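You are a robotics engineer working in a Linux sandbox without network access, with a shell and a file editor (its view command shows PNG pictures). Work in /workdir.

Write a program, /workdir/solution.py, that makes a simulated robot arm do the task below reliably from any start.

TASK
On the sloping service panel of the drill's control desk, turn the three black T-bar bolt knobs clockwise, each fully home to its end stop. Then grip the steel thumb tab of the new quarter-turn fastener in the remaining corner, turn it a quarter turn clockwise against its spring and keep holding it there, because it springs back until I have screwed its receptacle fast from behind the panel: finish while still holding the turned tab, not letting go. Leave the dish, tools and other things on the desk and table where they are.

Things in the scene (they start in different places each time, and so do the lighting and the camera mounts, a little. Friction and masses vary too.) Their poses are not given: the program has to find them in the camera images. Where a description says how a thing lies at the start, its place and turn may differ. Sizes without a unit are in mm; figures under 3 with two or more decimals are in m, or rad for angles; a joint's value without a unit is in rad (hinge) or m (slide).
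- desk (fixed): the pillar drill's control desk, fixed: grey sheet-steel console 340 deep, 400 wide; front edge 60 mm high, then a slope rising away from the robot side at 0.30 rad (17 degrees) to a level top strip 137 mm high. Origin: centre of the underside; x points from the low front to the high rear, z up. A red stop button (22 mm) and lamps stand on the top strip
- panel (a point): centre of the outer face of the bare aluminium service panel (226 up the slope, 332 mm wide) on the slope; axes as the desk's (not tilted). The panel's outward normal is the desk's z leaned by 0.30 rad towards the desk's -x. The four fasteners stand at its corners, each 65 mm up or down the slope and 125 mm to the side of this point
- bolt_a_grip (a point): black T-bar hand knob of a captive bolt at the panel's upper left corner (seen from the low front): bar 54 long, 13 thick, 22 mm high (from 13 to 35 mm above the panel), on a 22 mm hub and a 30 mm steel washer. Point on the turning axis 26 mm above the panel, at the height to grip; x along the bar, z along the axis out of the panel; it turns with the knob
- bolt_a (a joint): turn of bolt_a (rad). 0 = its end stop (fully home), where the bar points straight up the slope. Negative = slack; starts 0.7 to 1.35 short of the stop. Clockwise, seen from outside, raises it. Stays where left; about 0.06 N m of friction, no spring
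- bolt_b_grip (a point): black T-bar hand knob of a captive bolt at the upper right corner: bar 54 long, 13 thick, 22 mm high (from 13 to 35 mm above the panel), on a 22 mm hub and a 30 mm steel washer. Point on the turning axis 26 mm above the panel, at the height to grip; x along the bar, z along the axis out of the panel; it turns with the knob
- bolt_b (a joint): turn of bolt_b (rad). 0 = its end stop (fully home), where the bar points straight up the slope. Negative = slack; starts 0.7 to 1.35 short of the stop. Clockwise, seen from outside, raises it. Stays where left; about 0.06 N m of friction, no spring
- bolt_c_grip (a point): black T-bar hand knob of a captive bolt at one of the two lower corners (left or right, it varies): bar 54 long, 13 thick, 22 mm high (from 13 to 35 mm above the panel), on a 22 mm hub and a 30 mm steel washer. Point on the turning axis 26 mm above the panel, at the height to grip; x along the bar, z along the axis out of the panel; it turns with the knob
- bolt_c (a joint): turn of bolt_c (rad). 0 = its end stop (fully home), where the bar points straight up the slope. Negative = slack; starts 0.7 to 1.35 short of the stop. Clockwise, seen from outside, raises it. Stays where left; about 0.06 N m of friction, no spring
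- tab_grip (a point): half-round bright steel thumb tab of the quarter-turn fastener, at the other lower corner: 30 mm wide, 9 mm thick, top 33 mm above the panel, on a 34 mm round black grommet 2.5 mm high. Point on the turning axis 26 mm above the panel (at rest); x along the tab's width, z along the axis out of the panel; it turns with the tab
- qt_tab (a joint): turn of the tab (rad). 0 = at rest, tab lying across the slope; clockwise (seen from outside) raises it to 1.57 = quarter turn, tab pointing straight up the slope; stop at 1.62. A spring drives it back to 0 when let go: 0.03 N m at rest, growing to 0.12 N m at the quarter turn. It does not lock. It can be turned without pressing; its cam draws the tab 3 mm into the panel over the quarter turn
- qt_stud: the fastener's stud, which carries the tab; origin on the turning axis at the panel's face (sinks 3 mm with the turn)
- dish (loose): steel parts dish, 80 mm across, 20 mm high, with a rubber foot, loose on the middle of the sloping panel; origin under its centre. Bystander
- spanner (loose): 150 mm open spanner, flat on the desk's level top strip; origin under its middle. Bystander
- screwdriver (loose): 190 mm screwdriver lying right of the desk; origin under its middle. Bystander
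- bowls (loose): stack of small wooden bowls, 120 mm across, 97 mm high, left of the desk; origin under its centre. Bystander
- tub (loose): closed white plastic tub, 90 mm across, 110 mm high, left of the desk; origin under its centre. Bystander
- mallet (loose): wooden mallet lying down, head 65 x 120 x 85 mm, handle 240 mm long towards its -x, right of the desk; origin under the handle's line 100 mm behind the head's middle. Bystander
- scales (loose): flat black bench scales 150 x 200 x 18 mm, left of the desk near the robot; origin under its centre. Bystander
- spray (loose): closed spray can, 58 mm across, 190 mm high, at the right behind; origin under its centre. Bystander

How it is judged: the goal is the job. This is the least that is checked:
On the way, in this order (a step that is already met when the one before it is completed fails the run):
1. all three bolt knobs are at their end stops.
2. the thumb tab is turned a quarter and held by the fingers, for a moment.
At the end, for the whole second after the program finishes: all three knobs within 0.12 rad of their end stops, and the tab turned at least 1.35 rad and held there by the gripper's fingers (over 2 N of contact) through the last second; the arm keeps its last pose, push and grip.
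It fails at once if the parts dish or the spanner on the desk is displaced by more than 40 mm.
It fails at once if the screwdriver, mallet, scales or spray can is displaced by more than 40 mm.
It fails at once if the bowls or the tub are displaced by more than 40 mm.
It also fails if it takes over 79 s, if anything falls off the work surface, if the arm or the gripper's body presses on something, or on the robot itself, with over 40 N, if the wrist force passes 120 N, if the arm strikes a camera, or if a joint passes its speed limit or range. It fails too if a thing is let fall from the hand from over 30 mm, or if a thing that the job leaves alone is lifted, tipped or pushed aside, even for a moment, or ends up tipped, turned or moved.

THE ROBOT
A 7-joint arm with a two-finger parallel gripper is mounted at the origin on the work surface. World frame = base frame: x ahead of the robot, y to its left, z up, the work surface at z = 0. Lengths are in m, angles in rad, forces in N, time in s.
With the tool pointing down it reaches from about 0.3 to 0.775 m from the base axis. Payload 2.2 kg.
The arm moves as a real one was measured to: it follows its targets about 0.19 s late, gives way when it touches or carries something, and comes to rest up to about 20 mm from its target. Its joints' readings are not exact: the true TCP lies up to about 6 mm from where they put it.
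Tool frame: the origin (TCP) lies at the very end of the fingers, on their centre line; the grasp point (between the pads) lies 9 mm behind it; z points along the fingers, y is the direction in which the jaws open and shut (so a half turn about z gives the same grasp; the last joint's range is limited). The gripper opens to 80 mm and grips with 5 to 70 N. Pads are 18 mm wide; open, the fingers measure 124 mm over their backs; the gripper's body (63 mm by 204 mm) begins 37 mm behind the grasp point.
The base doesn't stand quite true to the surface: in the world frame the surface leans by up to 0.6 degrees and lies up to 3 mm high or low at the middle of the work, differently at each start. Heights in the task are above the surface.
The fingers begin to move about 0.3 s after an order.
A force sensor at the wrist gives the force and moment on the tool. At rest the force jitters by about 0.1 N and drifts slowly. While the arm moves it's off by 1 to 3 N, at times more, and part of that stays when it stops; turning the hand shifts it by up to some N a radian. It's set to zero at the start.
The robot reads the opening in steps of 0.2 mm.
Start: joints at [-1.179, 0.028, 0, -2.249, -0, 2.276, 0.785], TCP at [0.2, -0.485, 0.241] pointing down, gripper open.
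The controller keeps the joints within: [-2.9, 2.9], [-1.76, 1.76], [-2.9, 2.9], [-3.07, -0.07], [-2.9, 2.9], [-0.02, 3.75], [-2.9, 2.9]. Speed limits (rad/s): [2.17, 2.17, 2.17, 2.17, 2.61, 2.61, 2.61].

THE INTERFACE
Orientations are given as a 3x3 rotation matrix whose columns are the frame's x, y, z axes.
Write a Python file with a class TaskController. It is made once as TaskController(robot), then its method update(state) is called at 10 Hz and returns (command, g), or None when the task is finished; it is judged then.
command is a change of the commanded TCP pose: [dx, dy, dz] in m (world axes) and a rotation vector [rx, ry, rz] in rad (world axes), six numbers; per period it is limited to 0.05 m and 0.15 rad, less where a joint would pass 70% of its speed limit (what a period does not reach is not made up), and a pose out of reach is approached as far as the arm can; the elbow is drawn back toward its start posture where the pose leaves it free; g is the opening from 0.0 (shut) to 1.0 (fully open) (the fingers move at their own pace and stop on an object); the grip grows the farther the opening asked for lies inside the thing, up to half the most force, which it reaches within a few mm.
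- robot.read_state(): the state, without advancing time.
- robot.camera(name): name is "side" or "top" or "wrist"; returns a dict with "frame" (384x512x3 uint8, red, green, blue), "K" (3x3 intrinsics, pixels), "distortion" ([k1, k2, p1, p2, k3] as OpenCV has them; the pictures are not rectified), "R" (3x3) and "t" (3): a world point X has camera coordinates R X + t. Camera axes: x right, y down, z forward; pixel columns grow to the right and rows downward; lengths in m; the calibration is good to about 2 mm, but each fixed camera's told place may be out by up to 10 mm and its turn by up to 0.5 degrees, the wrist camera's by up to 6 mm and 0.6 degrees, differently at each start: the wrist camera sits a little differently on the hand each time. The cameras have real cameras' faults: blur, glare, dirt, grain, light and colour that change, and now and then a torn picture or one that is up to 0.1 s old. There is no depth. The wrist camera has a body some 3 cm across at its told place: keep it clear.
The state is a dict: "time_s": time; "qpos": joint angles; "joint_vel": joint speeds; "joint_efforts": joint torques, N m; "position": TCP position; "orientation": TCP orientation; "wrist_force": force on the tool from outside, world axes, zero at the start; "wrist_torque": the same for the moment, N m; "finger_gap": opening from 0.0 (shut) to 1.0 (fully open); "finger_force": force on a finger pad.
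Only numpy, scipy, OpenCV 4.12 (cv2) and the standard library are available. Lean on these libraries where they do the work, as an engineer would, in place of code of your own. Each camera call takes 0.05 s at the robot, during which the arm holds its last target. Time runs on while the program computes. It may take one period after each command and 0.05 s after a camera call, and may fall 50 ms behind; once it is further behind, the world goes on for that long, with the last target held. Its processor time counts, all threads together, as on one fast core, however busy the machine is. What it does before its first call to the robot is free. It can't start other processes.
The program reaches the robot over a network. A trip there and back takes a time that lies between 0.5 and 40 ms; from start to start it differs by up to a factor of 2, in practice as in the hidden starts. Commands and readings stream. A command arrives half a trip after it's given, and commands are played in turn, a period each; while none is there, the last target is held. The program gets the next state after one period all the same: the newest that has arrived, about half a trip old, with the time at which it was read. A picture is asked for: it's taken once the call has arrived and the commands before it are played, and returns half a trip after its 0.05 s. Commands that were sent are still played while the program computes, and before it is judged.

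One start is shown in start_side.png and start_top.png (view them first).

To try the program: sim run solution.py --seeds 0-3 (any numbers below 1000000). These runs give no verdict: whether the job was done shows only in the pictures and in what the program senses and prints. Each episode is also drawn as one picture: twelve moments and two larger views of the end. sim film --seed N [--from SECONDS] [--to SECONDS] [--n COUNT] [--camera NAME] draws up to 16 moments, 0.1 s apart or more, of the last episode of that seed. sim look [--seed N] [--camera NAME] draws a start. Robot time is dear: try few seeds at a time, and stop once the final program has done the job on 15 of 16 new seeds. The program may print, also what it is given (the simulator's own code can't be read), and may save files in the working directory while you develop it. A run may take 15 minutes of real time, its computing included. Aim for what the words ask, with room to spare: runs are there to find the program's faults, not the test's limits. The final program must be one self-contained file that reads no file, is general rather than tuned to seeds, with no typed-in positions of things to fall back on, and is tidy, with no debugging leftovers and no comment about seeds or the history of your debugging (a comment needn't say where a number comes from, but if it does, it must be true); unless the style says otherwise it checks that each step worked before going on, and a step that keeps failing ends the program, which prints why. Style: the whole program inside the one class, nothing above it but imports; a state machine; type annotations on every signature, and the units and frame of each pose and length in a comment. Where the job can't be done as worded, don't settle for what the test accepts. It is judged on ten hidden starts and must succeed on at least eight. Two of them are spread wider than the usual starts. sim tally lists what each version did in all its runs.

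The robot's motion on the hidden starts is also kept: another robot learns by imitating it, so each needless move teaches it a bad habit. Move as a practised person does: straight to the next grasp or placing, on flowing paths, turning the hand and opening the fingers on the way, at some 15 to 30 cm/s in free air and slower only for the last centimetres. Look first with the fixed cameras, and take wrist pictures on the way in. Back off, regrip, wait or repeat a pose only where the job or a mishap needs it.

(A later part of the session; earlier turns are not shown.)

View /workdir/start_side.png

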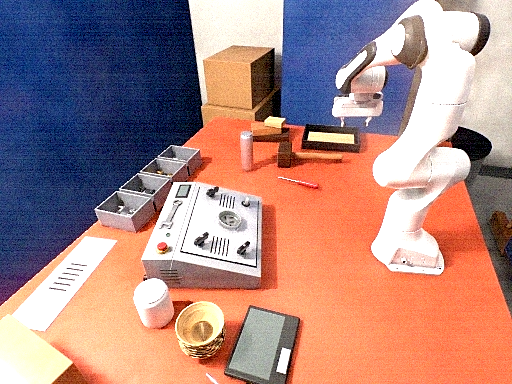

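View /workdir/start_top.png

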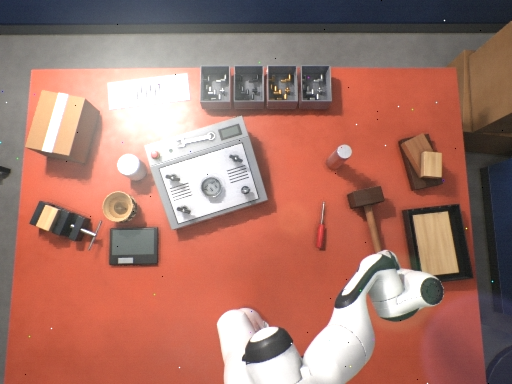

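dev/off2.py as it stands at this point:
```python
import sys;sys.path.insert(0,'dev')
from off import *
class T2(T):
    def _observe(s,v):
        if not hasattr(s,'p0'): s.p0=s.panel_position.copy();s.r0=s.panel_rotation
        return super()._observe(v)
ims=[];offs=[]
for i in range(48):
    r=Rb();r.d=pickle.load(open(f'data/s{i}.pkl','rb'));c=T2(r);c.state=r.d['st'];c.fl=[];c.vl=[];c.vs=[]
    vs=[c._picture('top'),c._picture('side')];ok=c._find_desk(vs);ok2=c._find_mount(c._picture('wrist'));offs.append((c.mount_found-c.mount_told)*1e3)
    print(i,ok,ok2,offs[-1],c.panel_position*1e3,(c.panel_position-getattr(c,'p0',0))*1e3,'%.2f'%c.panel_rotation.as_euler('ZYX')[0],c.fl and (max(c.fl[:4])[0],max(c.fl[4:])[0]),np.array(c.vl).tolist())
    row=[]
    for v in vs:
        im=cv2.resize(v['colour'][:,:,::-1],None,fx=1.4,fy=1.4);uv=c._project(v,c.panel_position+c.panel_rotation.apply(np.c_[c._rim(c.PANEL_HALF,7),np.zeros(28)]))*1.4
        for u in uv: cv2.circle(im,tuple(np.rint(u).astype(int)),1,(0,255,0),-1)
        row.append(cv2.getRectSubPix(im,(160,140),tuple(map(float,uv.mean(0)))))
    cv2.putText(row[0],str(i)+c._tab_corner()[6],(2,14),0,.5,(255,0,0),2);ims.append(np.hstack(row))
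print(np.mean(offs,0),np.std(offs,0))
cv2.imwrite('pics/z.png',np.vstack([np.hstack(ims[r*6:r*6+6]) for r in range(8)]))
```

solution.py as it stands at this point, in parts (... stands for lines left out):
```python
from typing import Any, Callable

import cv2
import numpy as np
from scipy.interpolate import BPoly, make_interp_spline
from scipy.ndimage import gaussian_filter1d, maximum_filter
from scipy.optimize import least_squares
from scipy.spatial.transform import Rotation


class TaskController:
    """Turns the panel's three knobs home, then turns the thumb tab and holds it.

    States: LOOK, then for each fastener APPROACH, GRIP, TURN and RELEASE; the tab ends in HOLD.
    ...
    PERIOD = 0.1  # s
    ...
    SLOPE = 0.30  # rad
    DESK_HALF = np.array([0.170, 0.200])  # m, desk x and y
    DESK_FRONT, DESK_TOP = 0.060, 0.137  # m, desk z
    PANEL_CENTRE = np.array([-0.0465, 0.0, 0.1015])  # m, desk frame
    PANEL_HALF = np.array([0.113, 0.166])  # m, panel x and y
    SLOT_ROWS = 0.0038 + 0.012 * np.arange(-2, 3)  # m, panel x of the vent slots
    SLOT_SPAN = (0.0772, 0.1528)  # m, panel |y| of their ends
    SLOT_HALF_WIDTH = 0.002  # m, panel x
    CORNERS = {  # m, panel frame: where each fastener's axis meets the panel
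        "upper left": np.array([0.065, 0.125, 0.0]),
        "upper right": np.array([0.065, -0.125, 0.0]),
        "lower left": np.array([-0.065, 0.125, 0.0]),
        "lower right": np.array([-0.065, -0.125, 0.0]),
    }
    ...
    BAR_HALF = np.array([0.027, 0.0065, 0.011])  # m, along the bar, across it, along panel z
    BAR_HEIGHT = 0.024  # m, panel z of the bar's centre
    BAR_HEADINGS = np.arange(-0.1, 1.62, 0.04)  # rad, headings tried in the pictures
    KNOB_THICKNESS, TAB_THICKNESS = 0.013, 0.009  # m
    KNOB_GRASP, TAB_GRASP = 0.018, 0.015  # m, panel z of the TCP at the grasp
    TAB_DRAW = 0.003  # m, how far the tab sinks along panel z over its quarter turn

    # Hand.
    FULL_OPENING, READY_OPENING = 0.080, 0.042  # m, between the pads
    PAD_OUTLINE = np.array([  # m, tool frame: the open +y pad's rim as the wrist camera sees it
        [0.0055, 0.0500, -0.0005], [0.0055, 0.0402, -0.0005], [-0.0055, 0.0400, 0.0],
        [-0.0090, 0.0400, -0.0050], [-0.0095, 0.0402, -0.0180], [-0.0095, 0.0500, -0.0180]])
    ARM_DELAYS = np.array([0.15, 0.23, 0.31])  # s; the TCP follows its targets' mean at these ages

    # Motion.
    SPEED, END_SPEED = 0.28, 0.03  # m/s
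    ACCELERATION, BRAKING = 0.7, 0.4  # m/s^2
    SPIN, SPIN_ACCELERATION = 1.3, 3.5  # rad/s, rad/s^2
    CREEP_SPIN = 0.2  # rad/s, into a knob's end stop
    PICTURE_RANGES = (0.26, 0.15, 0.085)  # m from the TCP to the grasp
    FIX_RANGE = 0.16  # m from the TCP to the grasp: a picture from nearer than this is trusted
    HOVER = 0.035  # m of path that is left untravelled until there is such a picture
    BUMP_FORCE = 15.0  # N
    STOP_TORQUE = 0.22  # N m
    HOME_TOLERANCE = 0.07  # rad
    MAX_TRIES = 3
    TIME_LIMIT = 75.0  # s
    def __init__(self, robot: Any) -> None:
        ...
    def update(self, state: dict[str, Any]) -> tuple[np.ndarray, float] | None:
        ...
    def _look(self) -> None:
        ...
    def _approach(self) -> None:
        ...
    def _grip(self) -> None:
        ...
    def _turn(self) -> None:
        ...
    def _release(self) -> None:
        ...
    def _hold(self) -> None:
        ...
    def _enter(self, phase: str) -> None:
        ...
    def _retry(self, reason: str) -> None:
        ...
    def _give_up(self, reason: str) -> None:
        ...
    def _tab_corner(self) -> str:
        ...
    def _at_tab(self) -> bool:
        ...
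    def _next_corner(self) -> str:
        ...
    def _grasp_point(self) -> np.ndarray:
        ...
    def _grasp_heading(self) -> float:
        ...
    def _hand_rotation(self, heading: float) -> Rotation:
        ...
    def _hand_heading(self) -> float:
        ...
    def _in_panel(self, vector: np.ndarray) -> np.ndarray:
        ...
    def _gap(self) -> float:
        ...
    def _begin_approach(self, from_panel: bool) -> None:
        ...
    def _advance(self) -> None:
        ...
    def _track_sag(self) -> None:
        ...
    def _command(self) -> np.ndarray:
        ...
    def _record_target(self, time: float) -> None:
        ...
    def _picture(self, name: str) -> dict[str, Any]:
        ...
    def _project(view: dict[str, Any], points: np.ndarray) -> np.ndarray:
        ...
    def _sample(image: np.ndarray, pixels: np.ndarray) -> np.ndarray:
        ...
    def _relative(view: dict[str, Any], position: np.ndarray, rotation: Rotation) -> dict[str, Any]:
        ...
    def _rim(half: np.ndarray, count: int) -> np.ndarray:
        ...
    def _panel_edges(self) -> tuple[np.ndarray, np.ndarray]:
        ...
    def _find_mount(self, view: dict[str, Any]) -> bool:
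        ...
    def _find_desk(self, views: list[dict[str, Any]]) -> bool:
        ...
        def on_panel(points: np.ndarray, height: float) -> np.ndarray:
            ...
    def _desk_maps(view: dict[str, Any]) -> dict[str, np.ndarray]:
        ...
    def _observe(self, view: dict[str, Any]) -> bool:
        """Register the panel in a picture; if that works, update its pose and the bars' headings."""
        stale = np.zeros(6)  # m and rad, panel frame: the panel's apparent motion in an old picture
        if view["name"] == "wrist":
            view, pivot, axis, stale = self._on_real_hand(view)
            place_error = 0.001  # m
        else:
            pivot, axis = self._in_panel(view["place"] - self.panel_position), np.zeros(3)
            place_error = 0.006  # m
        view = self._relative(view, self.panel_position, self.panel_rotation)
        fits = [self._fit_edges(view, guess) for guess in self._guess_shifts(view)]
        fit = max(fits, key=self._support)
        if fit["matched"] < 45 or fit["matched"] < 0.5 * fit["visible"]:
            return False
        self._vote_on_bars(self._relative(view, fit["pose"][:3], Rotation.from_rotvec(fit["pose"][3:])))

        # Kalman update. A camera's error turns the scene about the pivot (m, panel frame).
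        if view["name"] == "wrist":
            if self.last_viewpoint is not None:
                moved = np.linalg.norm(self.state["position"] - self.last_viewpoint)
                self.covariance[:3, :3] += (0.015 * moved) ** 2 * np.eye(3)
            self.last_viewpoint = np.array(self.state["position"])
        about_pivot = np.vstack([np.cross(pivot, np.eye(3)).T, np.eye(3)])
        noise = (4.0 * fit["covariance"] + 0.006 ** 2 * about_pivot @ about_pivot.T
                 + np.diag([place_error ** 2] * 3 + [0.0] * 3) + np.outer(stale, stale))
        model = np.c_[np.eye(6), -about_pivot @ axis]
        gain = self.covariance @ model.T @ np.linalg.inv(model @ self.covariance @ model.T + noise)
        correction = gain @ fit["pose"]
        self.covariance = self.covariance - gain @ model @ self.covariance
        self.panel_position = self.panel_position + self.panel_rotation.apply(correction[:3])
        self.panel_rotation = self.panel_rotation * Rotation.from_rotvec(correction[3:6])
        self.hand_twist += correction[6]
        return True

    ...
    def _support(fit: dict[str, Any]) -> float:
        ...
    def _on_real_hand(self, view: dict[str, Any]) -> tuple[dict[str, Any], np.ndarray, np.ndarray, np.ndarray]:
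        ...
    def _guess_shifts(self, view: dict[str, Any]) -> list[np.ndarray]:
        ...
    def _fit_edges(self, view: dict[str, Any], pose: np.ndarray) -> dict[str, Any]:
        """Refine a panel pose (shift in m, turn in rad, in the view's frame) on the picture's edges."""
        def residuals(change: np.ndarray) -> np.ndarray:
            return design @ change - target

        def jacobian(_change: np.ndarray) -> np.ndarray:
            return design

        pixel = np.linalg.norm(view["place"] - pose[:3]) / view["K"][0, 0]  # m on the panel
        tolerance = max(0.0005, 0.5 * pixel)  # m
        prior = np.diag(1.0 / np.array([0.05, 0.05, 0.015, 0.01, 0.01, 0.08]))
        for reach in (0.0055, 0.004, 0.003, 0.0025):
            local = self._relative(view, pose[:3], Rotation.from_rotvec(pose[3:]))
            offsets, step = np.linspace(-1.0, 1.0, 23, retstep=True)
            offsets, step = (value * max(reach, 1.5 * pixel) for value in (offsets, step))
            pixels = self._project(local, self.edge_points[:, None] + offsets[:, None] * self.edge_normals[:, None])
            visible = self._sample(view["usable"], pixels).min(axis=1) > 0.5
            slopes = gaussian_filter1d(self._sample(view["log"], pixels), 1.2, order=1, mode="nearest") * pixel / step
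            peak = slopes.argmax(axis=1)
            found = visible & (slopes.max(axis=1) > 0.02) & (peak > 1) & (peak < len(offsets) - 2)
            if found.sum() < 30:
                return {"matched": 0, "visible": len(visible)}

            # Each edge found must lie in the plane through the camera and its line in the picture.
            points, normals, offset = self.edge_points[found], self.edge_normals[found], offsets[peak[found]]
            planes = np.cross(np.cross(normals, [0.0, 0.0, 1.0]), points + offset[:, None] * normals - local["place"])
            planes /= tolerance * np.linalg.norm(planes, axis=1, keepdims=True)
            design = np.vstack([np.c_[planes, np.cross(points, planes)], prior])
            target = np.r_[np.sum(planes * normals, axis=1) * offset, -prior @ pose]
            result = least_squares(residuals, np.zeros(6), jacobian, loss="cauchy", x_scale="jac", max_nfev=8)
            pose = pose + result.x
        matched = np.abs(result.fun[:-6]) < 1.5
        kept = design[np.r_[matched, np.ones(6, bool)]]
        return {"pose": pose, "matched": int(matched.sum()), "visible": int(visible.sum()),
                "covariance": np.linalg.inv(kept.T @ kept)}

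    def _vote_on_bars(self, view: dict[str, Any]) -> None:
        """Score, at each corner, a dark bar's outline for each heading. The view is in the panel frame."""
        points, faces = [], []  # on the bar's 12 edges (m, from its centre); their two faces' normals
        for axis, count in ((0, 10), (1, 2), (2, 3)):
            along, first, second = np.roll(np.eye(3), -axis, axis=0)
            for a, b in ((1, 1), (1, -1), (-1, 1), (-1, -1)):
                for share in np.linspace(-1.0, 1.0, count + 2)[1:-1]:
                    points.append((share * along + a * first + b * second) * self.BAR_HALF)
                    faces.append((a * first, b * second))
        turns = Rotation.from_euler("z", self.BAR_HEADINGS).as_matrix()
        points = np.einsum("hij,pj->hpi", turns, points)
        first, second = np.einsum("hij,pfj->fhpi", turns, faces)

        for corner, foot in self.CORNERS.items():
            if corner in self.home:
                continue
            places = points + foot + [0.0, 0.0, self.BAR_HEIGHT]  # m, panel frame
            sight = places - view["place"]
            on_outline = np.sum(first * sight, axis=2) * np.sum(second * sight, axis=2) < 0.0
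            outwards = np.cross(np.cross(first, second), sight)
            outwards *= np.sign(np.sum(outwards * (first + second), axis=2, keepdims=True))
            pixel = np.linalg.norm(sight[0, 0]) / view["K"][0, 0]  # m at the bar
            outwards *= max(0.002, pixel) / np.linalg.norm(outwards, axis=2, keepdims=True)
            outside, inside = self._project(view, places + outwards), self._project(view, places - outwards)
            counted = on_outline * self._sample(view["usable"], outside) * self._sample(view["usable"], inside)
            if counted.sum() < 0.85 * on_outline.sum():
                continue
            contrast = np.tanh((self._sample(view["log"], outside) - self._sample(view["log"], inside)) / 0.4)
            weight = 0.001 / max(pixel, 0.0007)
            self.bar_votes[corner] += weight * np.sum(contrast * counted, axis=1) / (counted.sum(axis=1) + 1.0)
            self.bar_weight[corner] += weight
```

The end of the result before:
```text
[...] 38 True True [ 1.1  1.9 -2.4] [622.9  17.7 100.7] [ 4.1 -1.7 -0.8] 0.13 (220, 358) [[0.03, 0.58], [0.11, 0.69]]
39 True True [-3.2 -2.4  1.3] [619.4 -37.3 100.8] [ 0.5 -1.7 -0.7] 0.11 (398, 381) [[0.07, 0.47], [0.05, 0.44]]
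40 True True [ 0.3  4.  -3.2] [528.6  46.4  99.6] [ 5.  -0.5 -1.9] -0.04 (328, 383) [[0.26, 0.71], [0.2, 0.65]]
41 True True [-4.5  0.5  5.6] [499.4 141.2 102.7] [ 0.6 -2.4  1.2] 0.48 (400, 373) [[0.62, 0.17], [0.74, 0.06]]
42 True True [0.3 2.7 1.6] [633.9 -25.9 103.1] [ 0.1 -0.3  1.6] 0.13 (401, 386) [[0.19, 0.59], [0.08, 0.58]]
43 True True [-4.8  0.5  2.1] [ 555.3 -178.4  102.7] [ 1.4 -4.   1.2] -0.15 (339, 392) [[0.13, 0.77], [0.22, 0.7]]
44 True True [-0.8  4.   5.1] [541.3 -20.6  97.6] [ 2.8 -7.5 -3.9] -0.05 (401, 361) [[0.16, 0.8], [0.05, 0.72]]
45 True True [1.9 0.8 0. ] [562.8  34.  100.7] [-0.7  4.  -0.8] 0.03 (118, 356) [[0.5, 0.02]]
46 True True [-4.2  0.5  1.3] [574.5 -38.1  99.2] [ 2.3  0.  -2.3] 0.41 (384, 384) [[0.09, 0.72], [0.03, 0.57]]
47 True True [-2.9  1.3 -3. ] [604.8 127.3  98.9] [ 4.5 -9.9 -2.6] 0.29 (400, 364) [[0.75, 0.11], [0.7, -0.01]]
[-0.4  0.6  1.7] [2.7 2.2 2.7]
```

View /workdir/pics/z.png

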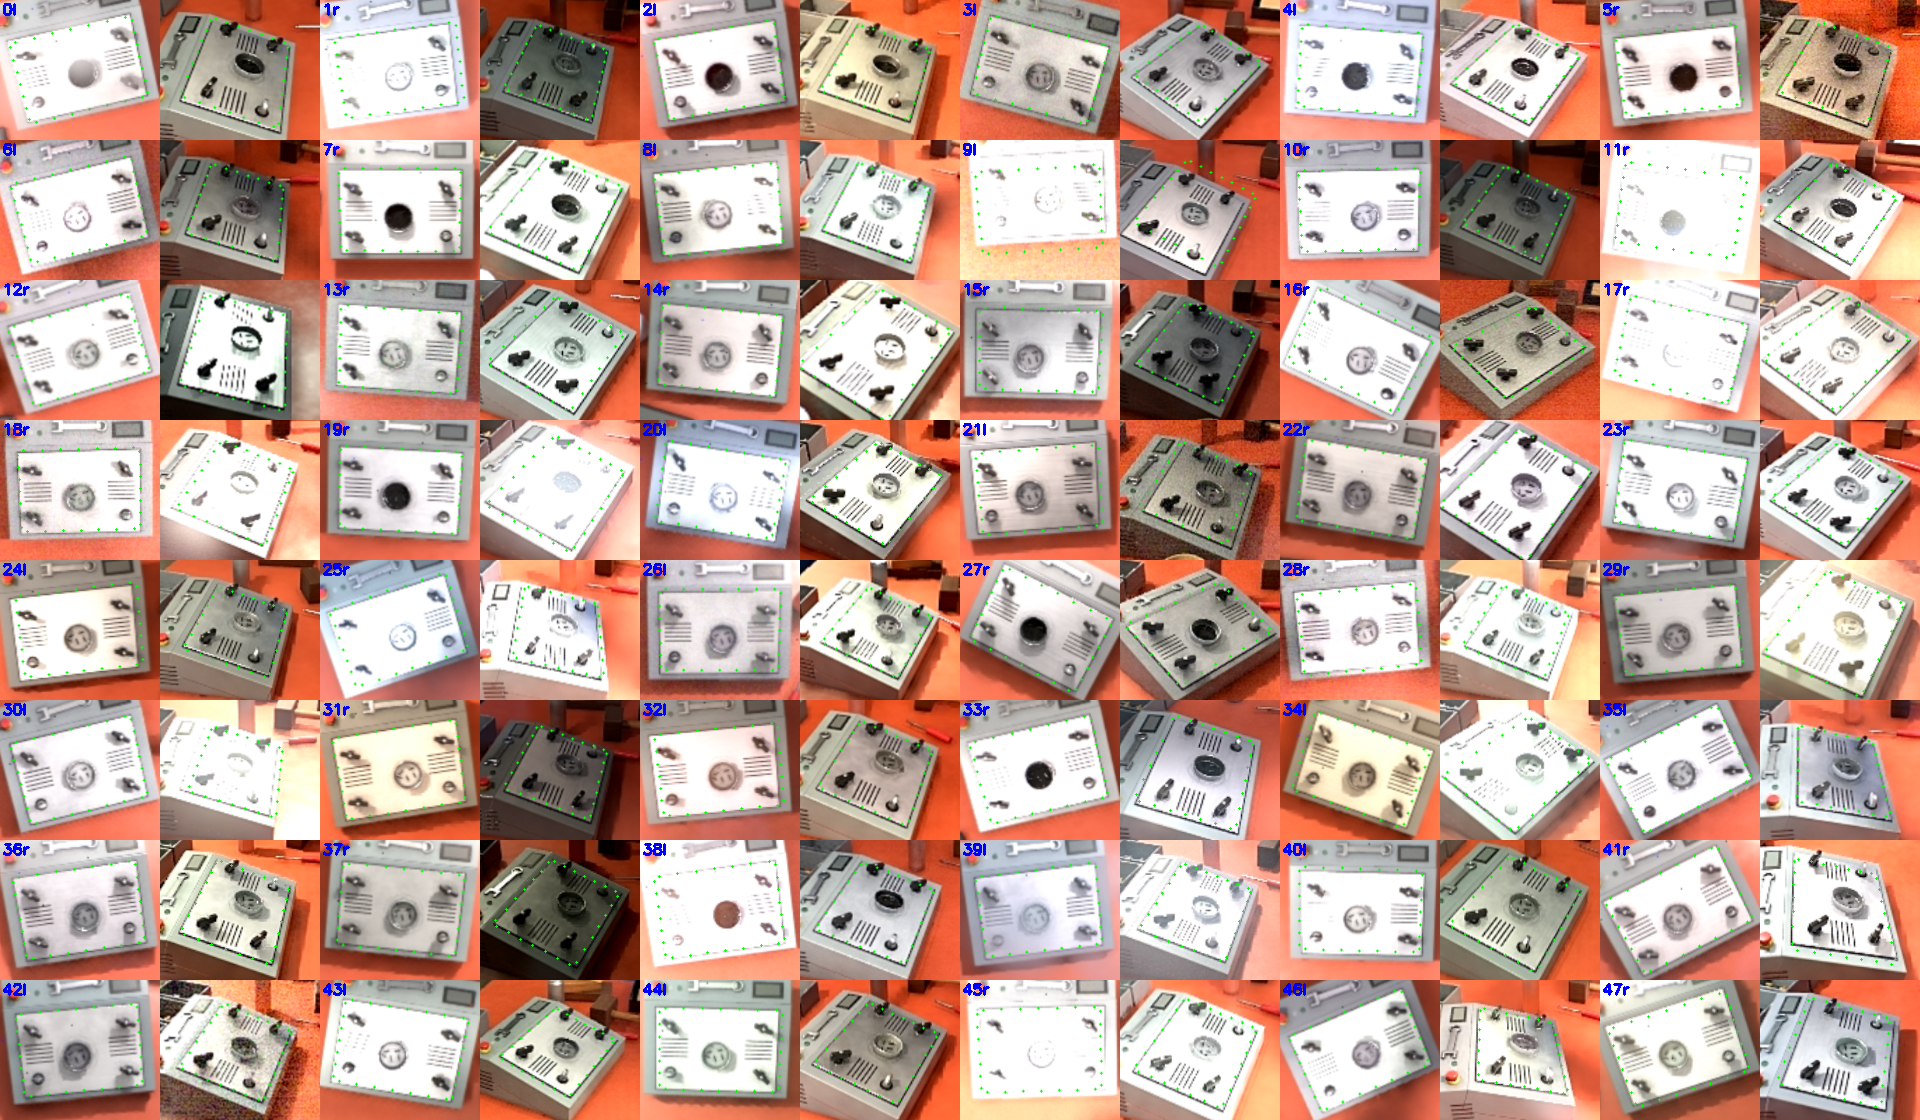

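```bash
cd /workdir; python3 - <<'E'
s=open('solution.py').read()
s=s.replace('''        def residuals(change: np.ndarray) -> np.ndarray:
            return design @ change - target

        def jacobian(_change: np.ndarray) -> np.ndarray:
            return design

''','').replace("from scipy.optimize import least_squares\n","")
a=s.index("            design = np.vstack([np.c_[planes");b=s.index("    def _vote_on_bars")
s=s[:a]+'''            design = np.c_[planes, np.cross(points, planes)]
            target = np.sum(planes * normals, axis=1) * offset
            misfit = 0.3 * target
            for _ in range(6):
                weighted = design.T / (1.0 + misfit ** 2)
                information = weighted @ design + prior
                change = np.linalg.solve(information, weighted @ target - prior @ pose)
                misfit = design @ change - target
            pose = pose + change
        return {"pose": pose, "matched": int(np.sum(np.abs(misfit) < 1.5)), "visible": int(visible.sum()),
                "covariance": np.linalg.inv(information)}

'''+s[b:]
s=s.replace("prior = np.diag(1.0 / np.array([0.05, 0.05, 0.015, 0.01, 0.01, 0.08]))","prior = np.diag(np.array([0.05, 0.05, 0.008, 0.008, 0.008, 0.08]) ** -2)")
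s=s.replace('''        if fit["matched"] < 45 or fit["matched"] < 0.5 * fit["visible"]:
            return False
        self._vote_on_bars(self._relative(view, fit["pose"][:3], Rotation.from_rotvec(fit["pose"][3:])))
''','''        if fit["matched"] < max(45, 0.6 * fit["visible"]):
            return False
''')
s=s.replace('''        gain = self.covariance @ model.T @ np.linalg.inv(model @ self.covariance @ model.T + noise)
''','''        precision = np.linalg.inv(model @ self.covariance @ model.T + noise)
        if fit["pose"] @ precision @ fit["pose"] > 40.0:
            self.covariance[:3, :3] += 0.003 ** 2 * np.eye(3)
            return False
        self._vote_on_bars(self._relative(view, fit["pose"][:3], Rotation.from_rotvec(fit["pose"][3:])))
        gain = self.covariance @ model.T @ precision
''')
s=s.replace('''        [0.0055, 0.0500, -0.0005], [0.0055, 0.0402, -0.0005], [-0.0055, 0.0400, 0.0],
        [-0.0090, 0.0400, -0.0050], [-0.0095, 0.0402, -0.0180], [-0.0095, 0.0500, -0.0180]])''','''        [0.0057, 0.0500, -0.0020], [0.0057, 0.0402, -0.0020], [-0.0053, 0.0400, -0.0015],
        [-0.0088, 0.0400, -0.0065], [-0.0093, 0.0402, -0.0195], [-0.0093, 0.0500, -0.0195]])''')
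open('solution.py','w').write(s)
E
python3 dev/off2.py | cut -c1-140 | sed -n '2p;10p;12p;18,20p;$p'
cat > dev/tail.py <<'E'

import pickle,time as _t
_Base=TaskController
class TaskController(_Base):
    def __init__(s,r):
        super().__init__(r);s.L=[];s.PV=[];s.fl=[]
    def _fit_edges(s,v,p):
        f=super()._fit_edges(v,p);s.fl.append(f);return f
    def _picture(s,n):
        v=super()._picture(n);return v
    def _observe(s,v):
        s.fl=[];p0,r0=s.panel_position.copy(),s.panel_rotation;t=_t.process_time()
        g0=s._grasp_point() if s.corner else p0
        ok=super()._observe(v);f=max(s.fl,key=s._support)
        g1=s._grasp_point() if s.corner else s.panel_position
        w=s._on_real_hand(v)[0] if v['name']=='wrist' else v
        s.PV.append(dict(t=s.state['time_s'],ok=ok,fit=f,all=[(x['matched'],x['visible']) for x in s.fl],d=s._in_panel(g1-g0),dist=np.linalg.norm(g1-s.state['position']),tw=s.hand_twist,cpu=_t.process_time()-t,corner=s.corner,
          view=s._relative({k:w[k] for k in('name','colour','K','place','rotation')},s.panel_position,s.panel_rotation),
          heads={k:(float(s.BAR_HEADINGS[x.argmax()]),x.max()/s.bar_weight[k]) for k,x in s.bar_votes.items()}))
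        return ok
    def update(s,st):
        o=super().update(st)
        if s.corner:
            s.L.append(dict(t=st['time_s'],ph=s.phase,c=s.corner,e=s._in_panel(st['position']-s._grasp_point()),ref=s._in_panel(s.position-s._grasp_point()),h=s._hand_heading(),hr=s.heading,f=s._in_panel(st['wrist_force']-s.free_force),
              tq=s._in_panel(st['wrist_torque'])[2]-s.free_torque,gap=s._gap(),ff=st['finger_force'],sag=s.sag.copy(),q=st['qpos'],p=st['position'],pp=s.panel_position,tilt=s._in_panel(st['orientation'][:,2])[:2]))
        if o is None:
            n='/workdir/data/r%d.pkl'%(_t.time_ns()//1000%10**10);pickle.dump((s.L,s.PV),open(n,'wb'));print(n)
        return o
E
cat > dev/show.py <<'E'
import sys,pickle,numpy as np,cv2
sys.path.insert(0,'.')
from solution import TaskController as T
from scipy.spatial.transform import Rotation as Ro
np.set_printoptions(precision=1,suppress=True,linewidth=200)
L,PV=pickle.load(open(sys.argv[1],'rb'));mode=sys.argv[2] if len(sys.argv)>2 else 'tp'
if 't' in mode:
  for l in L: print('%.2f'%l['t'],l['ph'][:4],l['c'][0]+l['c'][6],'e',l['e']*1e3,'r',l['ref']*1e3,'h %.2f %.2f'%(l['h'],l['hr']),'f',l['f'],'%.2f'%l['tq'],'g %.1f %.0f'%(l['gap']*1e3,l['ff']))
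ims=[]
for p in PV:
    if 'p' in mode: print('%.2f'%p['t'],p['ok'],p['corner'],'%.0f'%(p['dist']*1e3),p['all'],p['d']*1e3,'tw %.3f cpu %.2f'%(p['tw'],p['cpu']),' '.join('%.2f/%.2f'%v for v in p['heads'].values()))
    v=p['view']
    if v['name']!='wrist': continue
    im=(255*(v['colour'][:,:,::-1]/255.)**.7).astype(np.uint8).copy()
    for u in T._project(v,T._panel_edges(T)[0][::2]): cv2.circle(im,tuple(np.rint(u).astype(int)),0,(0,255,0),-1)
    for k,foot in T.CORNERS.items():
        b=Ro.from_euler('z',p['heads'][k][0]).apply(np.array([[1,1,1],[1,-1,1],[-1,-1,1],[-1,1,1]])*T.BAR_HALF)+foot+[0,0,T.BAR_HEIGHT]
        cv2.polylines(im,[np.rint(T._project(v,b)).astype(np.int32)],True,(0,255,255))
    cv2.putText(im,'%.1f %s'%(p['t'],p['ok']),(5,20),0,.6,(255,0,255),2);ims.append(im)
while len(ims)%4: ims.append(ims[0]*0)
cv2.imwrite('pics/z.png',np.vstack([np.hstack(ims[r:r+4]) for r in range(0,min(len(ims),16),4)]))
E
cat > dev/run.sh <<'E'
cat solution.py dev/tail.py > dev/logged.py; sim run dev/logged.py --seeds $1
E
sh dev/run.sh 0 | tee out.txt; python3 dev/show.py $(grep -o '/workdir/data/r[0-9]*.pkl' out.txt)
```

View /workdir/pics/z.png

```text
1 True True [2.2 4.3 0.5] [520.7 -55.3  98. ] [  6.9 -19.7  -3.5] 0.12 (255, 342) [[0.23, 0.03], [0.48, 0.1]]
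9 True True [-0.5 -2.4  1.3] [623.7  -1.8  97.2] [ 5.2  0.  -4.3] 0.04 (202, 386) [[0.18, 0.74]]
11 True True [ 4.3 -1.3 -2.2] [ 486.2 -112.5  100.3] [12.1 -9.9 -1.2] -0.15 (90, 378) [[0.6, -0.02]]
17 True True [ 2.4 -0.5  4. ] [607.2  67.4 100.9] [ 2.4 -3.6 -0.6] -0.24 (184, 380) [[0.55, 0.0]]
18 True True [2.4 1.3 3.2] [500.8 -29.1 100.7] [-2.7  0.9 -0.8] 0.00 (402, 212) [[0.64, 0.15]]
19 True True [1.3 3.5 0. ] [597.8  74.3  99.4] [-0.7  2.4 -2.1] -0.05 (403, 148) [[0.72, 0.17]]
[-0.2  0.6  0.2] [2.7 2.2 2.7]
seed 0: ran (14.37 s, 0.21 s of it while the program computed)
  peaks (forces smoothed over 0.04 s; joint_speed as a share of its limit): {'wrist_N': 7.86, 'joint_speed': 0.4}
  printed:
    Trying the lower right fastener again: the fingers shut to 19.7 mm.
    Trying the lower right fastener again: the fingers shut to 20.1 mm.
    Giving up in GRIP: lower right fastener: the fingers shut to 19.9 mm.
    /workdir/data/r8317996597.pkl
seed 0 drawn, picture: /workdir/pics/film_51_0.png
1 run
0.00 APPR lr e [-294.6 -340.   239.2] r [-289.8 -335.   239.7] h -1.41 0.94 f [0. 0. 0.] -0.00 g 79.9 0
0.56 APPR lr e [-294.6 -340.   239.2] r [-280.2 -324.8  240.4] h -1.41 0.94 f [-0.2 -0.1  0.1] -0.00 g 79.9 0
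0.66 APPR lr e [-295.3 -338.8  238. ] r [-265.9 -309.4  240.9] h -1.41 0.94 f [ 0.4 -0.5  1.3] 0.02 g 79.9 0
0.76 APPR lr e [-297.2 -332.6  232.4] r [-246.9 -288.8  240.6] h -1.40 0.94 f [-2.6 -0.6  0.9] -0.00 g 79.9 0
0.86 APPR lr e [-292.1 -325.6  229.1] r [-228.2 -268.1  239.1] h -1.36 0.94 f [-1.2 -1.8 -0.6] 0.01 g 77.3 0
0.96 APPR lr e [-277.3 -317.3  229.1] r [-209.6 -247.3  236.4] h -1.30 0.94 f [-3.  -1.7 -0.1] 0.01 g 68.4 0
1.06 APPR lr e [-254.8 -303.3  230.2] r [-192.3 -227.6  232.9] h -1.21 0.94 f [-0.6  0.6  0. ] 0.01 g 58.6 0
1.16 APPR lr e [-229.9 -283.6  231.6] r [-175.9 -209.   228.6] h -1.09 0.94 f [ 0.5 -0.  -0.2] 0.01 g 48.7 0
1.26 APPR lr e [-206.8 -260.4  232.8] r [-160.5 -191.2  223.6] h -0.97 0.94 f [-1.2  0.5  0.4] 0.00 g 42.9 0
1.36 APPR lr e [-187.9 -236.3  233. ] r [-145.6 -174.   217.9] h -0.84 0.94 f [-0.4  3.3 -1.3] -0.00 g 42.1 0
1.46 APPR lr e [-173.3 -212.8  231.8] r [-131.3 -157.3  211.4] h -0.72 0.94 f [-1.4 -0.  -0.4] 0.00 g 41.9 0
1.56 APPR lr e [-161.4 -190.8  228.7] r [-117.4 -141.1  204.2] h -0.59 0.94 f [-2.4  1.4  1.4] 0.01 g 41.9 0
1.66 APPR lr e [-149.7 -170.9  224. ] r [-104.  -125.2  196. ] h -0.46 0.94 f [-1.  -0.2  1.6] 0.00 g 41.9 0
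1.76 APPR lr e [-137.  -153.9  217.5] r [ -90.8 -109.7  187. ] h -0.33 0.94 f [-2.7  0.8 -0.4] 0.01 g 41.9 0
1.86 APPR lr e [-123.5 -138.3  209.4] r [-78.  -94.4 176.8] h -0.19 0.94 f [-1.3 -2.2 -0.2] 0.02 g 41.9 0
1.96 APPR lr e [-109.8 -123.6  200.2] r [-65.4 -79.3 165.2] h -0.06 0.94 f [-1.4 -2.4 -0. ] 0.01 g 41.9 0
2.15 APPR lr e [-86.5 -95.9 183.5] r [-53.  -64.4 151.8] h 0.16 0.94 f [-2.6  1.1 -0.7] 0.06 g 41.9 0
2.25 APPR lr e [-80.2 -87.  178.5] r [-40.7 -49.6 136.1] h 0.24 0.94 f [-2.2 -1.5  1.4] 0.00 g 41.9 0
2.35 APPR lr e [-71.4 -78.2 172.3] r [-28.6 -35.  116.9] h 0.34 0.94 f [-3.2 -1.8  0.3] 0.03 g 41.9 0
2.45 APPR lr e [-59.6 -66.1 162. ] r [-19.5 -23.9  98.5] h 0.46 0.94 f [-3.2 -0.8  0.3] 0.02 g 41.9 0
2.55 APPR lr e [-46.3 -51.3 147.6] r [-13.  -16.   81.8] h 0.59 0.94 f [-3.1 -2.   0.9] 0.03 g 41.9 0
2.65 APPR lr e [-33.  -36.7 123.4] r [-7.1 -8.8 61.5] h 0.65 0.82 f [-1.4 -2.3  0.9] 0.04 g 41.9 0
2.84 APPR lr e [-21.8 -13.8  85.9] r [-3.5 -4.4 44. ] h 0.81 0.82 f [-2.7 -1.6 -0.5] 0.07 g 41.9 0
2.94 APPR lr e [-21.   -9.8  71.2] r [-1.5 -1.9 29.5] h 0.83 0.82 f [-2.  -1.9 -0.7] 0.06 g 41.9 0
3.14 APPR lr e [-13.3  -6.4  50.3] r [-0.6 -0.7 18.2] h 0.82 0.82 f [-2.6 -2.4  0. ] 0.04 g 41.9 0
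3.24 APPR lr e [-10.4  -5.8  41.4] r [-0.2 -0.2 10.1] h 0.82 0.82 f [-2.5 -3.   0.4] 0.04 g 41.9 0
3.34 APPR lr e [-6.9 -5.6 33.2] r [-0.  -0.1  5.1] h 0.82 0.82 f [-2.9 -3.6  0. ] 0.04 g 41.9 0
3.44 APPR lr e [-3.7 -4.3 23.9] r [-0.  -0.   2.1] h 0.82 0.82 f [-2.7 -2.7  1. ] 0.05 g 41.9 0
3.54 APPR lr e [-1.3 -1.9 14.3] r [0. 0. 0.] h 0.82 0.82 f [-2.7 -2.9 -1.4] 0.05 g 41.9 0
3.64 GRIP lr e [0.1 0.4 6. ] r [0. 0. 0.] h 0.82 0.82 f [0. 0. 0.] 0.00 g 41.9 0
3.74 GRIP lr e [0.9 1.8 0. ] r [0. 0. 0.] h 0.82 0.82 f [0. 0. 0.] 0.00 g 41.9 0
3.84 GRIP lr e [ 1.2  1.9 -3.5] r [0. 0. 0.] h 0.82 0.82 f [0. 0. 0.] 0.00 g 41.9 0
3.94 GRIP lr e [ 1.3  0.7 -4.4] r [0. 0. 0.] h 0.82 0.82 f [0. 0. 0.] 0.00 g 41.9 0
4.04 GRIP lr e [ 1.2 -0.8 -4.1] r [0. 0. 0.] h 0.82 0.82 f [0. 0. 0.] 0.00 g 39.4 0
4.14 GRIP lr e [ 1.1 -1.9 -3.9] r [0. 0. 0.] h 0.82 0.82 f [0. 0. 0.] 0.00 g 30.4 0
4.24 GRIP lr e [ 0.4 -1.5 -4.1] r [0. 0. 0.] h 0.82 0.82 f [-6.7  7.3  8.6] 0.02 g 20.7 9
4.34 GRIP lr e [ 0.2 -1.2 -4. ] r [0. 0. 0.] h 0.82 0.82 f [-1.1 -0.2 -0.3] -0.00 g 19.7 35
4.44 GRIP lr e [ 0.2 -1.3 -4. ] r [0. 0. 0.] h 0.82 0.82 f [-1.   0.5 -1.4] -0.01 g 19.7 35
4.54 GRIP lr e [ 0.3 -1.3 -3.9] r [0. 0. 0.] h 0.82 0.82 f [-1.3  0.4 -2.1] 0.02 g 19.7 35
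4.64 GRIP lr e [ 0.3 -1.3 -3.9] r [0. 0. 0.] h 0.82 0.82 f [-1.2  0.2 -2.7] 0.02 g 19.7 35
4.74 GRIP lr e [ 0.3 -1.3 -3.9] r [0. 0. 0.] h 0.82 0.82 f [-1.4  0.2 -2.6] 0.02 g 19.7 35
4.84 GRIP lr e [ 0.3 -1.3 -3.9] r [0. 0. 0.] h 0.81 0.82 f [-1.3  0.3 -2.6] 0.03 g 19.7 35
4.94 GRIP lr e [ 0.3 -1.3 -3.9] r [0. 0. 0.] h 0.81 0.82 f [-1.2  0.2 -2.7] 0.03 g 19.7 35
5.04 GRIP lr e [ 0.3 -1.3 -3.9] r [0. 0. 0.] h 0.81 0.82 f [-1.6 -0.1 -2.8] 0.04 g 19.7 35
5.14 GRIP lr e [ 0.3 -1.3 -3.9] r [0. 0. 0.] h 0.81 0.82 f [-1.7  0.1 -3. ] 0.06 g 19.7 35
5.24 RELE lr e [ 0.3 -1.3 -3.9] r [ 0.3 -1.3 -3.9] h 0.81 0.82 f [-1.5 -0.1 -2.7] 0.05 g 19.7 35
5.34 RELE lr e [ 0.3 -1.3 -3.9] r [ 0.3 -1.3 -3.9] h 0.81 0.82 f [-1.6  0.1 -2.5] 0.06 g 19.7 35
5.44 RELE lr e [ 0.2 -1.3 -4. ] r [ 0.3 -1.3 -3.9] h 0.81 0.82 f [-1.5  0.5 -0.3] 0.05 g 19.7 35
5.54 RELE lr e [ 0.2 -1.3 -4. ] r [ 0.3 -1.3 -3.9] h 0.81 0.82 f [-1.   0.6 -0.4] 0.07 g 19.7 35
5.64 APPR lr e [ 0.2 -1.2 -4. ] r [ 0.3 -1.3  3.1] h 0.81 0.82 f [-0.   0.4  0.1] -0.00 g 22.5 0
5.74 APPR lr e [ 0.6 -1.5 -3.8] r [ 0.3 -1.2 17.1] h 0.81 0.82 f [0.5 0.2 0.2] -0.01 g 31.2 0
5.84 APPR lr e [ 0.8 -1.6 -3.7] r [ 0.2 -1.1 38.1] h 0.81 0.82 f [ 0.3  0.1 -0.2] -0.01 g 40.0 0
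5.94 APPR lr e [ 2.4 -2.6 -2.4] r [ 0.2 -1.  57.8] h 0.82 0.82 f [ 0.6  0.8 -0.6] 0.01 g 41.7 0
6.04 APPR lr e [ 6.6 -6.7  3.9] r [ 0.1 -0.4 69.5] h 0.83 0.82 f [ 1.2  0.2 -0.7] -0.00 g 41.9 0
6.14 APPR lr e [  9.9 -10.6  17. ] r [ 0.  -0.2 56.9] h 0.83 0.82 f [-0.2  0.7 -0.5] -0.01 g 41.9 0
6.24 APPR lr e [ 12.1 -12.5  36.3] r [ 0.  -0.1 47.6] h 0.83 0.82 f [-0.3 -0.3  0.7] 0.00 g 41.9 0
6.34 APPR lr e [ 12.  -11.3  55.4] r [ 0.  -0.1 41.6] h 0.82 0.82 f [ 0.3 -0.5  2.5] -0.01 g 41.9 0
6.44 APPR lr e [ 8.1 -7.  64.8] r [ 0.  -0.1 38.3] h 0.83 0.82 f [-0.1  0.3  1.4] -0.01 g 41.9 0
6.54 APPR lr e [ 1.1 -0.1 63.3] r [ 0.  -0.1 35.3] h 0.83 0.82 f [-0.8 -0.3  0.6] -0.00 g 41.9 0
6.64 APPR lr e [-4.7  5.5 58. ] r [ 0.  -0.1 35. ] h 0.83 0.82 f [0.2 0.4 0.3] 0.00 g 41.9 0
6.74 APPR lr e [-8.4  8.  51.8] r [-0.  -0.  27.6] h 0.82 0.86 f [0.5 0.4 0.6] 0.00 g 41.9 0
6.94 APPR lr e [-11.6   7.7  40.8] r [-0.  -0.  16.8] h 0.81 0.86 f [0.2 0.8 0.2] -0.01 g 41.9 0
7.04 APPR lr e [-11.    6.7  37.4] r [-0.  -0.   9.2] h 0.81 0.86 f [0.2 0.2 0.6] -0.01 g 41.9 0
7.14 APPR lr e [-8.9  4.9 33.4] r [-0.  -0.   4.6] h 0.83 0.86 f [0.5 1.1 1.9] -0.01 g 41.9 0
7.24 APPR lr e [-6.6  2.4 26.7] r [-0.  -0.   1.6] h 0.84 0.86 f [ 0.3  0.7 -0.4] -0.01 g 41.9 0
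7.34 APPR lr e [-4.4  0.9 18. ] r [0. 0. 0.] h 0.85 0.86 f [ 1.3 -0.6  0.1] -0.01 g 41.9 0
7.44 APPR lr e [-2.5  0.9  9.3] r [0. 0. 0.] h 0.85 0.86 f [-0.1  1.4 -0.3] -0.00 g 41.9 0
7.54 GRIP lr e [-0.9  1.6  2. ] r [0. 0. 0.] h 0.86 0.86 f [0. 0. 0.] 0.00 g 41.9 0
7.64 GRIP lr e [ 0.3  2.3 -3. ] r [0. 0. 0.] h 0.86 0.86 f [0. 0. 0.] 0.00 g 41.9 0
7.74 GRIP lr e [ 1.   2.  -5.3] r [0. 0. 0.] h 0.86 0.86 f [0. 0. 0.] 0.00 g 41.9 0
7.84 GRIP lr e [ 1.4  0.9 -5.2] r [0. 0. 0.] h 0.86 0.86 f [0. 0. 0.] 0.00 g 41.9 0
7.94 GRIP lr e [ 1.5 -0.5 -4.9] r [0. 0. 0.] h 0.86 0.86 f [0. 0. 0.] 0.00 g 39.4 0
8.04 GRIP lr e [ 1.3 -1.3 -4.7] r [0. 0. 0.] h 0.86 0.86 f [0. 0. 0.] 0.00 g 30.4 0
8.14 GRIP lr e [ 0.1 -0.6 -5.1] r [0. 0. 0.] h 0.86 0.86 f [-4.8  5.2  6.7] -0.02 g 20.7 11
8.24 GRIP lr e [ 0.1 -0.5 -4.9] r [0. 0. 0.] h 0.86 0.86 f [-1.2 -0.7 -1.9] -0.01 g 20.1 35
8.34 GRIP lr e [ 0.1 -0.5 -4.9] r [0. 0. 0.] h 0.86 0.86 f [-1.  -0.1 -2.6] -0.01 g 20.1 35
8.44 GRIP lr e [ 0.1 -0.5 -4.9] r [0. 0. 0.] h 0.86 0.86 f [-1.3 -0.1 -3.8] -0.01 g 20.1 35
8.54 GRIP lr e [ 0.1 -0.5 -4.9] r [0. 0. 0.] h 0.86 0.86 f [-1.1 -0.3 -4. ] 0.01 g 20.1 35
8.64 GRIP lr e [ 0.1 -0.5 -4.9] r [0. 0. 0.] h 0.86 0.86 f [-1.3 -0.4 -4. ] -0.00 g 20.1 35
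8.74 GRIP lr e [ 0.1 -0.5 -4.9] r [0. 0. 0.] h 0.86 0.86 f [-1.2 -0.4 -3.9] 0.01 g 20.1 35
8.84 GRIP lr e [ 0.1 -0.5 -4.9] r [0. 0. 0.] h 0.86 0.86 f [-1.2 -0.3 -4. ] 0.02 g 20.1 35
8.94 GRIP lr e [ 0.1 -0.5 -4.9] r [0. 0. 0.] h 0.86 0.86 f [-1.2 -0.5 -4.1] 0.02 g 20.1 35
9.04 GRIP lr e [ 0.1 -0.5 -4.9] r [0. 0. 0.] h 0.85 0.86 f [-1.2 -0.4 -3.9] 0.04 g 20.1 35
9.14 RELE lr e [ 0.1 -0.5 -4.9] r [ 0.1 -0.5 -4.9] h 0.85 0.86 f [-1.1 -0.4 -3.9] 0.04 g 20.1 35
9.24 RELE lr e [ 0.1 -0.5 -4.9] r [ 0.1 -0.5 -4.9] h 0.85 0.86 f [-1.3 -0.5 -4.1] 0.05 g 20.1 35
9.34 RELE lr e [ 0.1 -0.5 -5. ] r [ 0.1 -0.5 -4.9] h 0.85 0.86 f [-0.8 -0.5 -1.7] 0.05 g 20.1 35
9.44 RELE lr e [ 0.  -0.5 -5. ] r [ 0.1 -0.5 -4.9] h 0.85 0.86 f [-0.7 -0.2 -0.8] 0.05 g 20.1 35
9.54 APPR lr e [ 0.1 -0.5 -4.9] r [ 0.1 -0.5  2.1] h 0.85 0.86 f [ 0.3 -0.3 -0.4] 0.01 g 22.9 0
9.64 APPR lr e [ 0.5 -0.6 -4.8] r [ 0.1 -0.5 16.1] h 0.85 0.86 f [ 0.4 -0.6  0.1] 0.00 g 31.6 0
9.74 APPR lr e [ 0.6 -0.6 -4.7] r [ 0.1 -0.5 37.1] h 0.85 0.86 f [-0.3 -0.2  0.1] -0.00 g 40.0 0
9.84 APPR lr e [ 2.3 -1.4 -3.1] r [ 0.1 -0.4 56.9] h 0.86 0.86 f [-0.1  0.5 -0.3] 0.02 g 41.7 0
9.94 APPR lr e [ 6.4 -5.1  3.4] r [ 0.  -0.2 69.5] h 0.87 0.86 f [-0.3  0.9 -1.8] -0.00 g 41.9 0
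10.04 APPR lr e [ 9.8 -9.  16.8] r [ 0.  -0.1 56.9] h 0.87 0.86 f [ 0.4  0.8 -1.7] 0.01 g 41.9 0
10.14 APPR lr e [ 11.9 -11.3  36.2] r [ 0.  -0.  47.7] h 0.87 0.86 f [ 0.7  0.3 -2. ] 0.00 g 41.9 0
10.24 APPR lr e [ 11.9 -10.8  55.7] r [ 0.  -0.  41.6] h 0.87 0.86 f [-0.4  1.   2.7] -0.01 g 41.9 0
10.34 APPR lr e [ 8.1 -7.  65.2] r [ 0.  -0.  38.3] h 0.87 0.86 f [ 0.  -1.   1.3] -0.01 g 41.9 0
10.44 APPR lr e [ 1.1 -0.4 63.7] r [ 0.  -0.  35.3] h 0.87 0.86 f [0.1 1.3 0.2] -0.01 g 41.9 0
10.54 APPR lr e [-4.8  5.1 58.3] r [ 0. -0. 35.] h 0.87 0.86 f [ 0.8 -0.5  0.3] 0.00 g 41.9 0
10.64 APPR lr e [-7.7  7.3 52.5] r [ 0.  -0.  27.7] h 0.87 0.82 f [ 0.3 -1.5  0.3] 0.01 g 41.9 0
10.83 APPR lr e [-10.9   7.2  41.5] r [ 0.  -0.  16.8] h 0.85 0.82 f [-0.5 -0.4 -0.4] -0.01 g 41.9 0
10.93 APPR lr e [-10.5   6.2  37.8] r [ 0.  -0.   9.2] h 0.84 0.82 f [-0.  -0.8 -0.2] 0.01 g 41.9 0
11.03 APPR lr e [-8.6  4.8 33.5] r [ 0.  -0.   4.6] h 0.82 0.82 f [ 0.3 -0.8  0.8] -0.01 g 41.9 0
11.13 APPR lr e [-6.3  2.9 26.5] r [ 0.  -0.   1.6] h 0.81 0.82 f [-0.3 -0.5  0.7] 0.00 g 41.9 0
11.23 APPR lr e [-4.3  1.4 17.8] r [0. 0. 0.] h 0.81 0.82 f [-0.1  0.8  0.4] -0.00 g 41.9 0
11.33 APPR lr e [-2.6  1.   9.2] r [0. 0. 0.] h 0.81 0.82 f [-0.8 -0.2 -0. ] -0.00 g 41.9 0
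11.43 GRIP lr e [-1.1  1.3  2. ] r [0. 0. 0.] h 0.82 0.82 f [0. 0. 0.] 0.00 g 41.9 0
11.53 GRIP lr e [ 0.2  1.9 -2.9] r [0. 0. 0.] h 0.82 0.82 f [0. 0. 0.] 0.00 g 41.9 0
11.63 GRIP lr e [ 1.   1.8 -5.1] r [0. 0. 0.] h 0.82 0.82 f [0. 0. 0.] 0.00 g 41.9 0
11.73 GRIP lr e [ 1.5  1.  -5.1] r [0. 0. 0.] h 0.82 0.82 f [0. 0. 0.] 0.00 g 41.9 0
11.83 GRIP lr e [ 1.6 -0.1 -4.8] r [0. 0. 0.] h 0.82 0.82 f [0. 0. 0.] 0.00 g 39.4 0
11.93 GRIP lr e [ 1.5 -0.9 -4.6] r [0. 0. 0.] h 0.82 0.82 f [0. 0. 0.] 0.00 g 30.4 0
12.03 GRIP lr e [ 0.4 -0.3 -5. ] r [0. 0. 0.] h 0.82 0.82 f [-6.7  6.1  6.4] -0.01 g 20.7 10
12.13 GRIP lr e [ 0.3 -0.1 -4.8] r [0. 0. 0.] h 0.82 0.82 f [-1.6 -0.2 -1.9] -0.02 g 19.9 35
12.23 GRIP lr e [ 0.3 -0.2 -4.8] r [0. 0. 0.] h 0.82 0.82 f [-1.2  0.8 -3. ] -0.01 g 19.9 35
12.33 GRIP lr e [ 0.4 -0.2 -4.7] r [0. 0. 0.] h 0.82 0.82 f [-1.3  0.7 -3.7] -0.00 g 19.9 35
12.43 GRIP lr e [ 0.4 -0.2 -4.7] r [0. 0. 0.] h 0.82 0.82 f [-1.6  0.7 -4. ] 0.01 g 19.9 35
12.53 GRIP lr e [ 0.4 -0.2 -4.7] r [0. 0. 0.] h 0.82 0.82 f [-1.4  0.7 -3.9] 0.00 g 19.9 35
12.63 GRIP lr e [ 0.4 -0.2 -4.7] r [0. 0. 0.] h 0.82 0.82 f [-1.5  0.6 -3.8] -0.01 g 19.9 35
12.73 GRIP lr e [ 0.4 -0.2 -4.7] r [0. 0. 0.] h 0.82 0.82 f [-1.7  0.5 -4. ] 0.02 g 19.9 35
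12.83 GRIP lr e [ 0.3 -0.2 -4.8] r [0. 0. 0.] h 0.82 0.82 f [-1.4  0.4 -4. ] 0.01 g 19.9 35
12.93 GRIP lr e [ 0.3 -0.2 -4.8] r [0. 0. 0.] h 0.82 0.82 f [-1.6  0.5 -4.1] 0.02 g 19.9 35
13.03 FAIL lr e [ 0.3 -0.2 -4.8] r [0. 0. 0.] h 0.81 0.82 f [-1.4  0.3 -4. ] 0.02 g 19.9 35
0.00 True  648 [(369, 404), (369, 404), (253, 404), (256, 404)] [ 1.2 -3.9  0.5] tw 0.000 cpu 0.04 1.30/0.56 0.82/0.49 1.62/0.12 0.82/0.42
0.00 True  642 [(281, 404), (356, 404), (246, 404), (270, 404)] [-4.2 -6.2 -1.1] tw 0.000 cpu 0.04 1.46/0.63 0.86/0.65 1.06/0.08 0.94/0.57
1.96 False lower right 260 [(0, 404), (50, 50), (40, 43), (39, 39)] [0. 0. 0.] tw 0.000 cpu 0.03 1.46/0.63 0.86/0.65 1.06/0.08 0.94/0.57
2.65 True lower right 133 [(117, 148), (112, 177), (112, 148), (102, 186)] [-0.8  0.9  6.4] tw 0.058 cpu 0.05 1.46/0.63 0.86/0.65 1.06/0.08 0.82/0.54
2.94 True lower right 75 [(153, 158), (153, 158), (126, 162), (115, 161)] [ 0.6 -0.1  1.2] tw 0.053 cpu 0.06 1.46/0.63 0.86/0.65 1.06/0.08 0.82/0.58
6.74 True lower right 53 [(153, 157), (153, 157), (123, 155), (110, 151)] [ 0.9 -0.   0.6] tw 0.052 cpu 0.04 1.46/0.63 0.86/0.65 1.06/0.08 0.86/0.70
10.64 True lower right 54 [(153, 157), (154, 157), (121, 156), (110, 153)] [0.  0.  0.1] tw 0.051 cpu 0.04 1.46/0.63 0.86/0.65 1.06/0.08 0.86/0.73
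```

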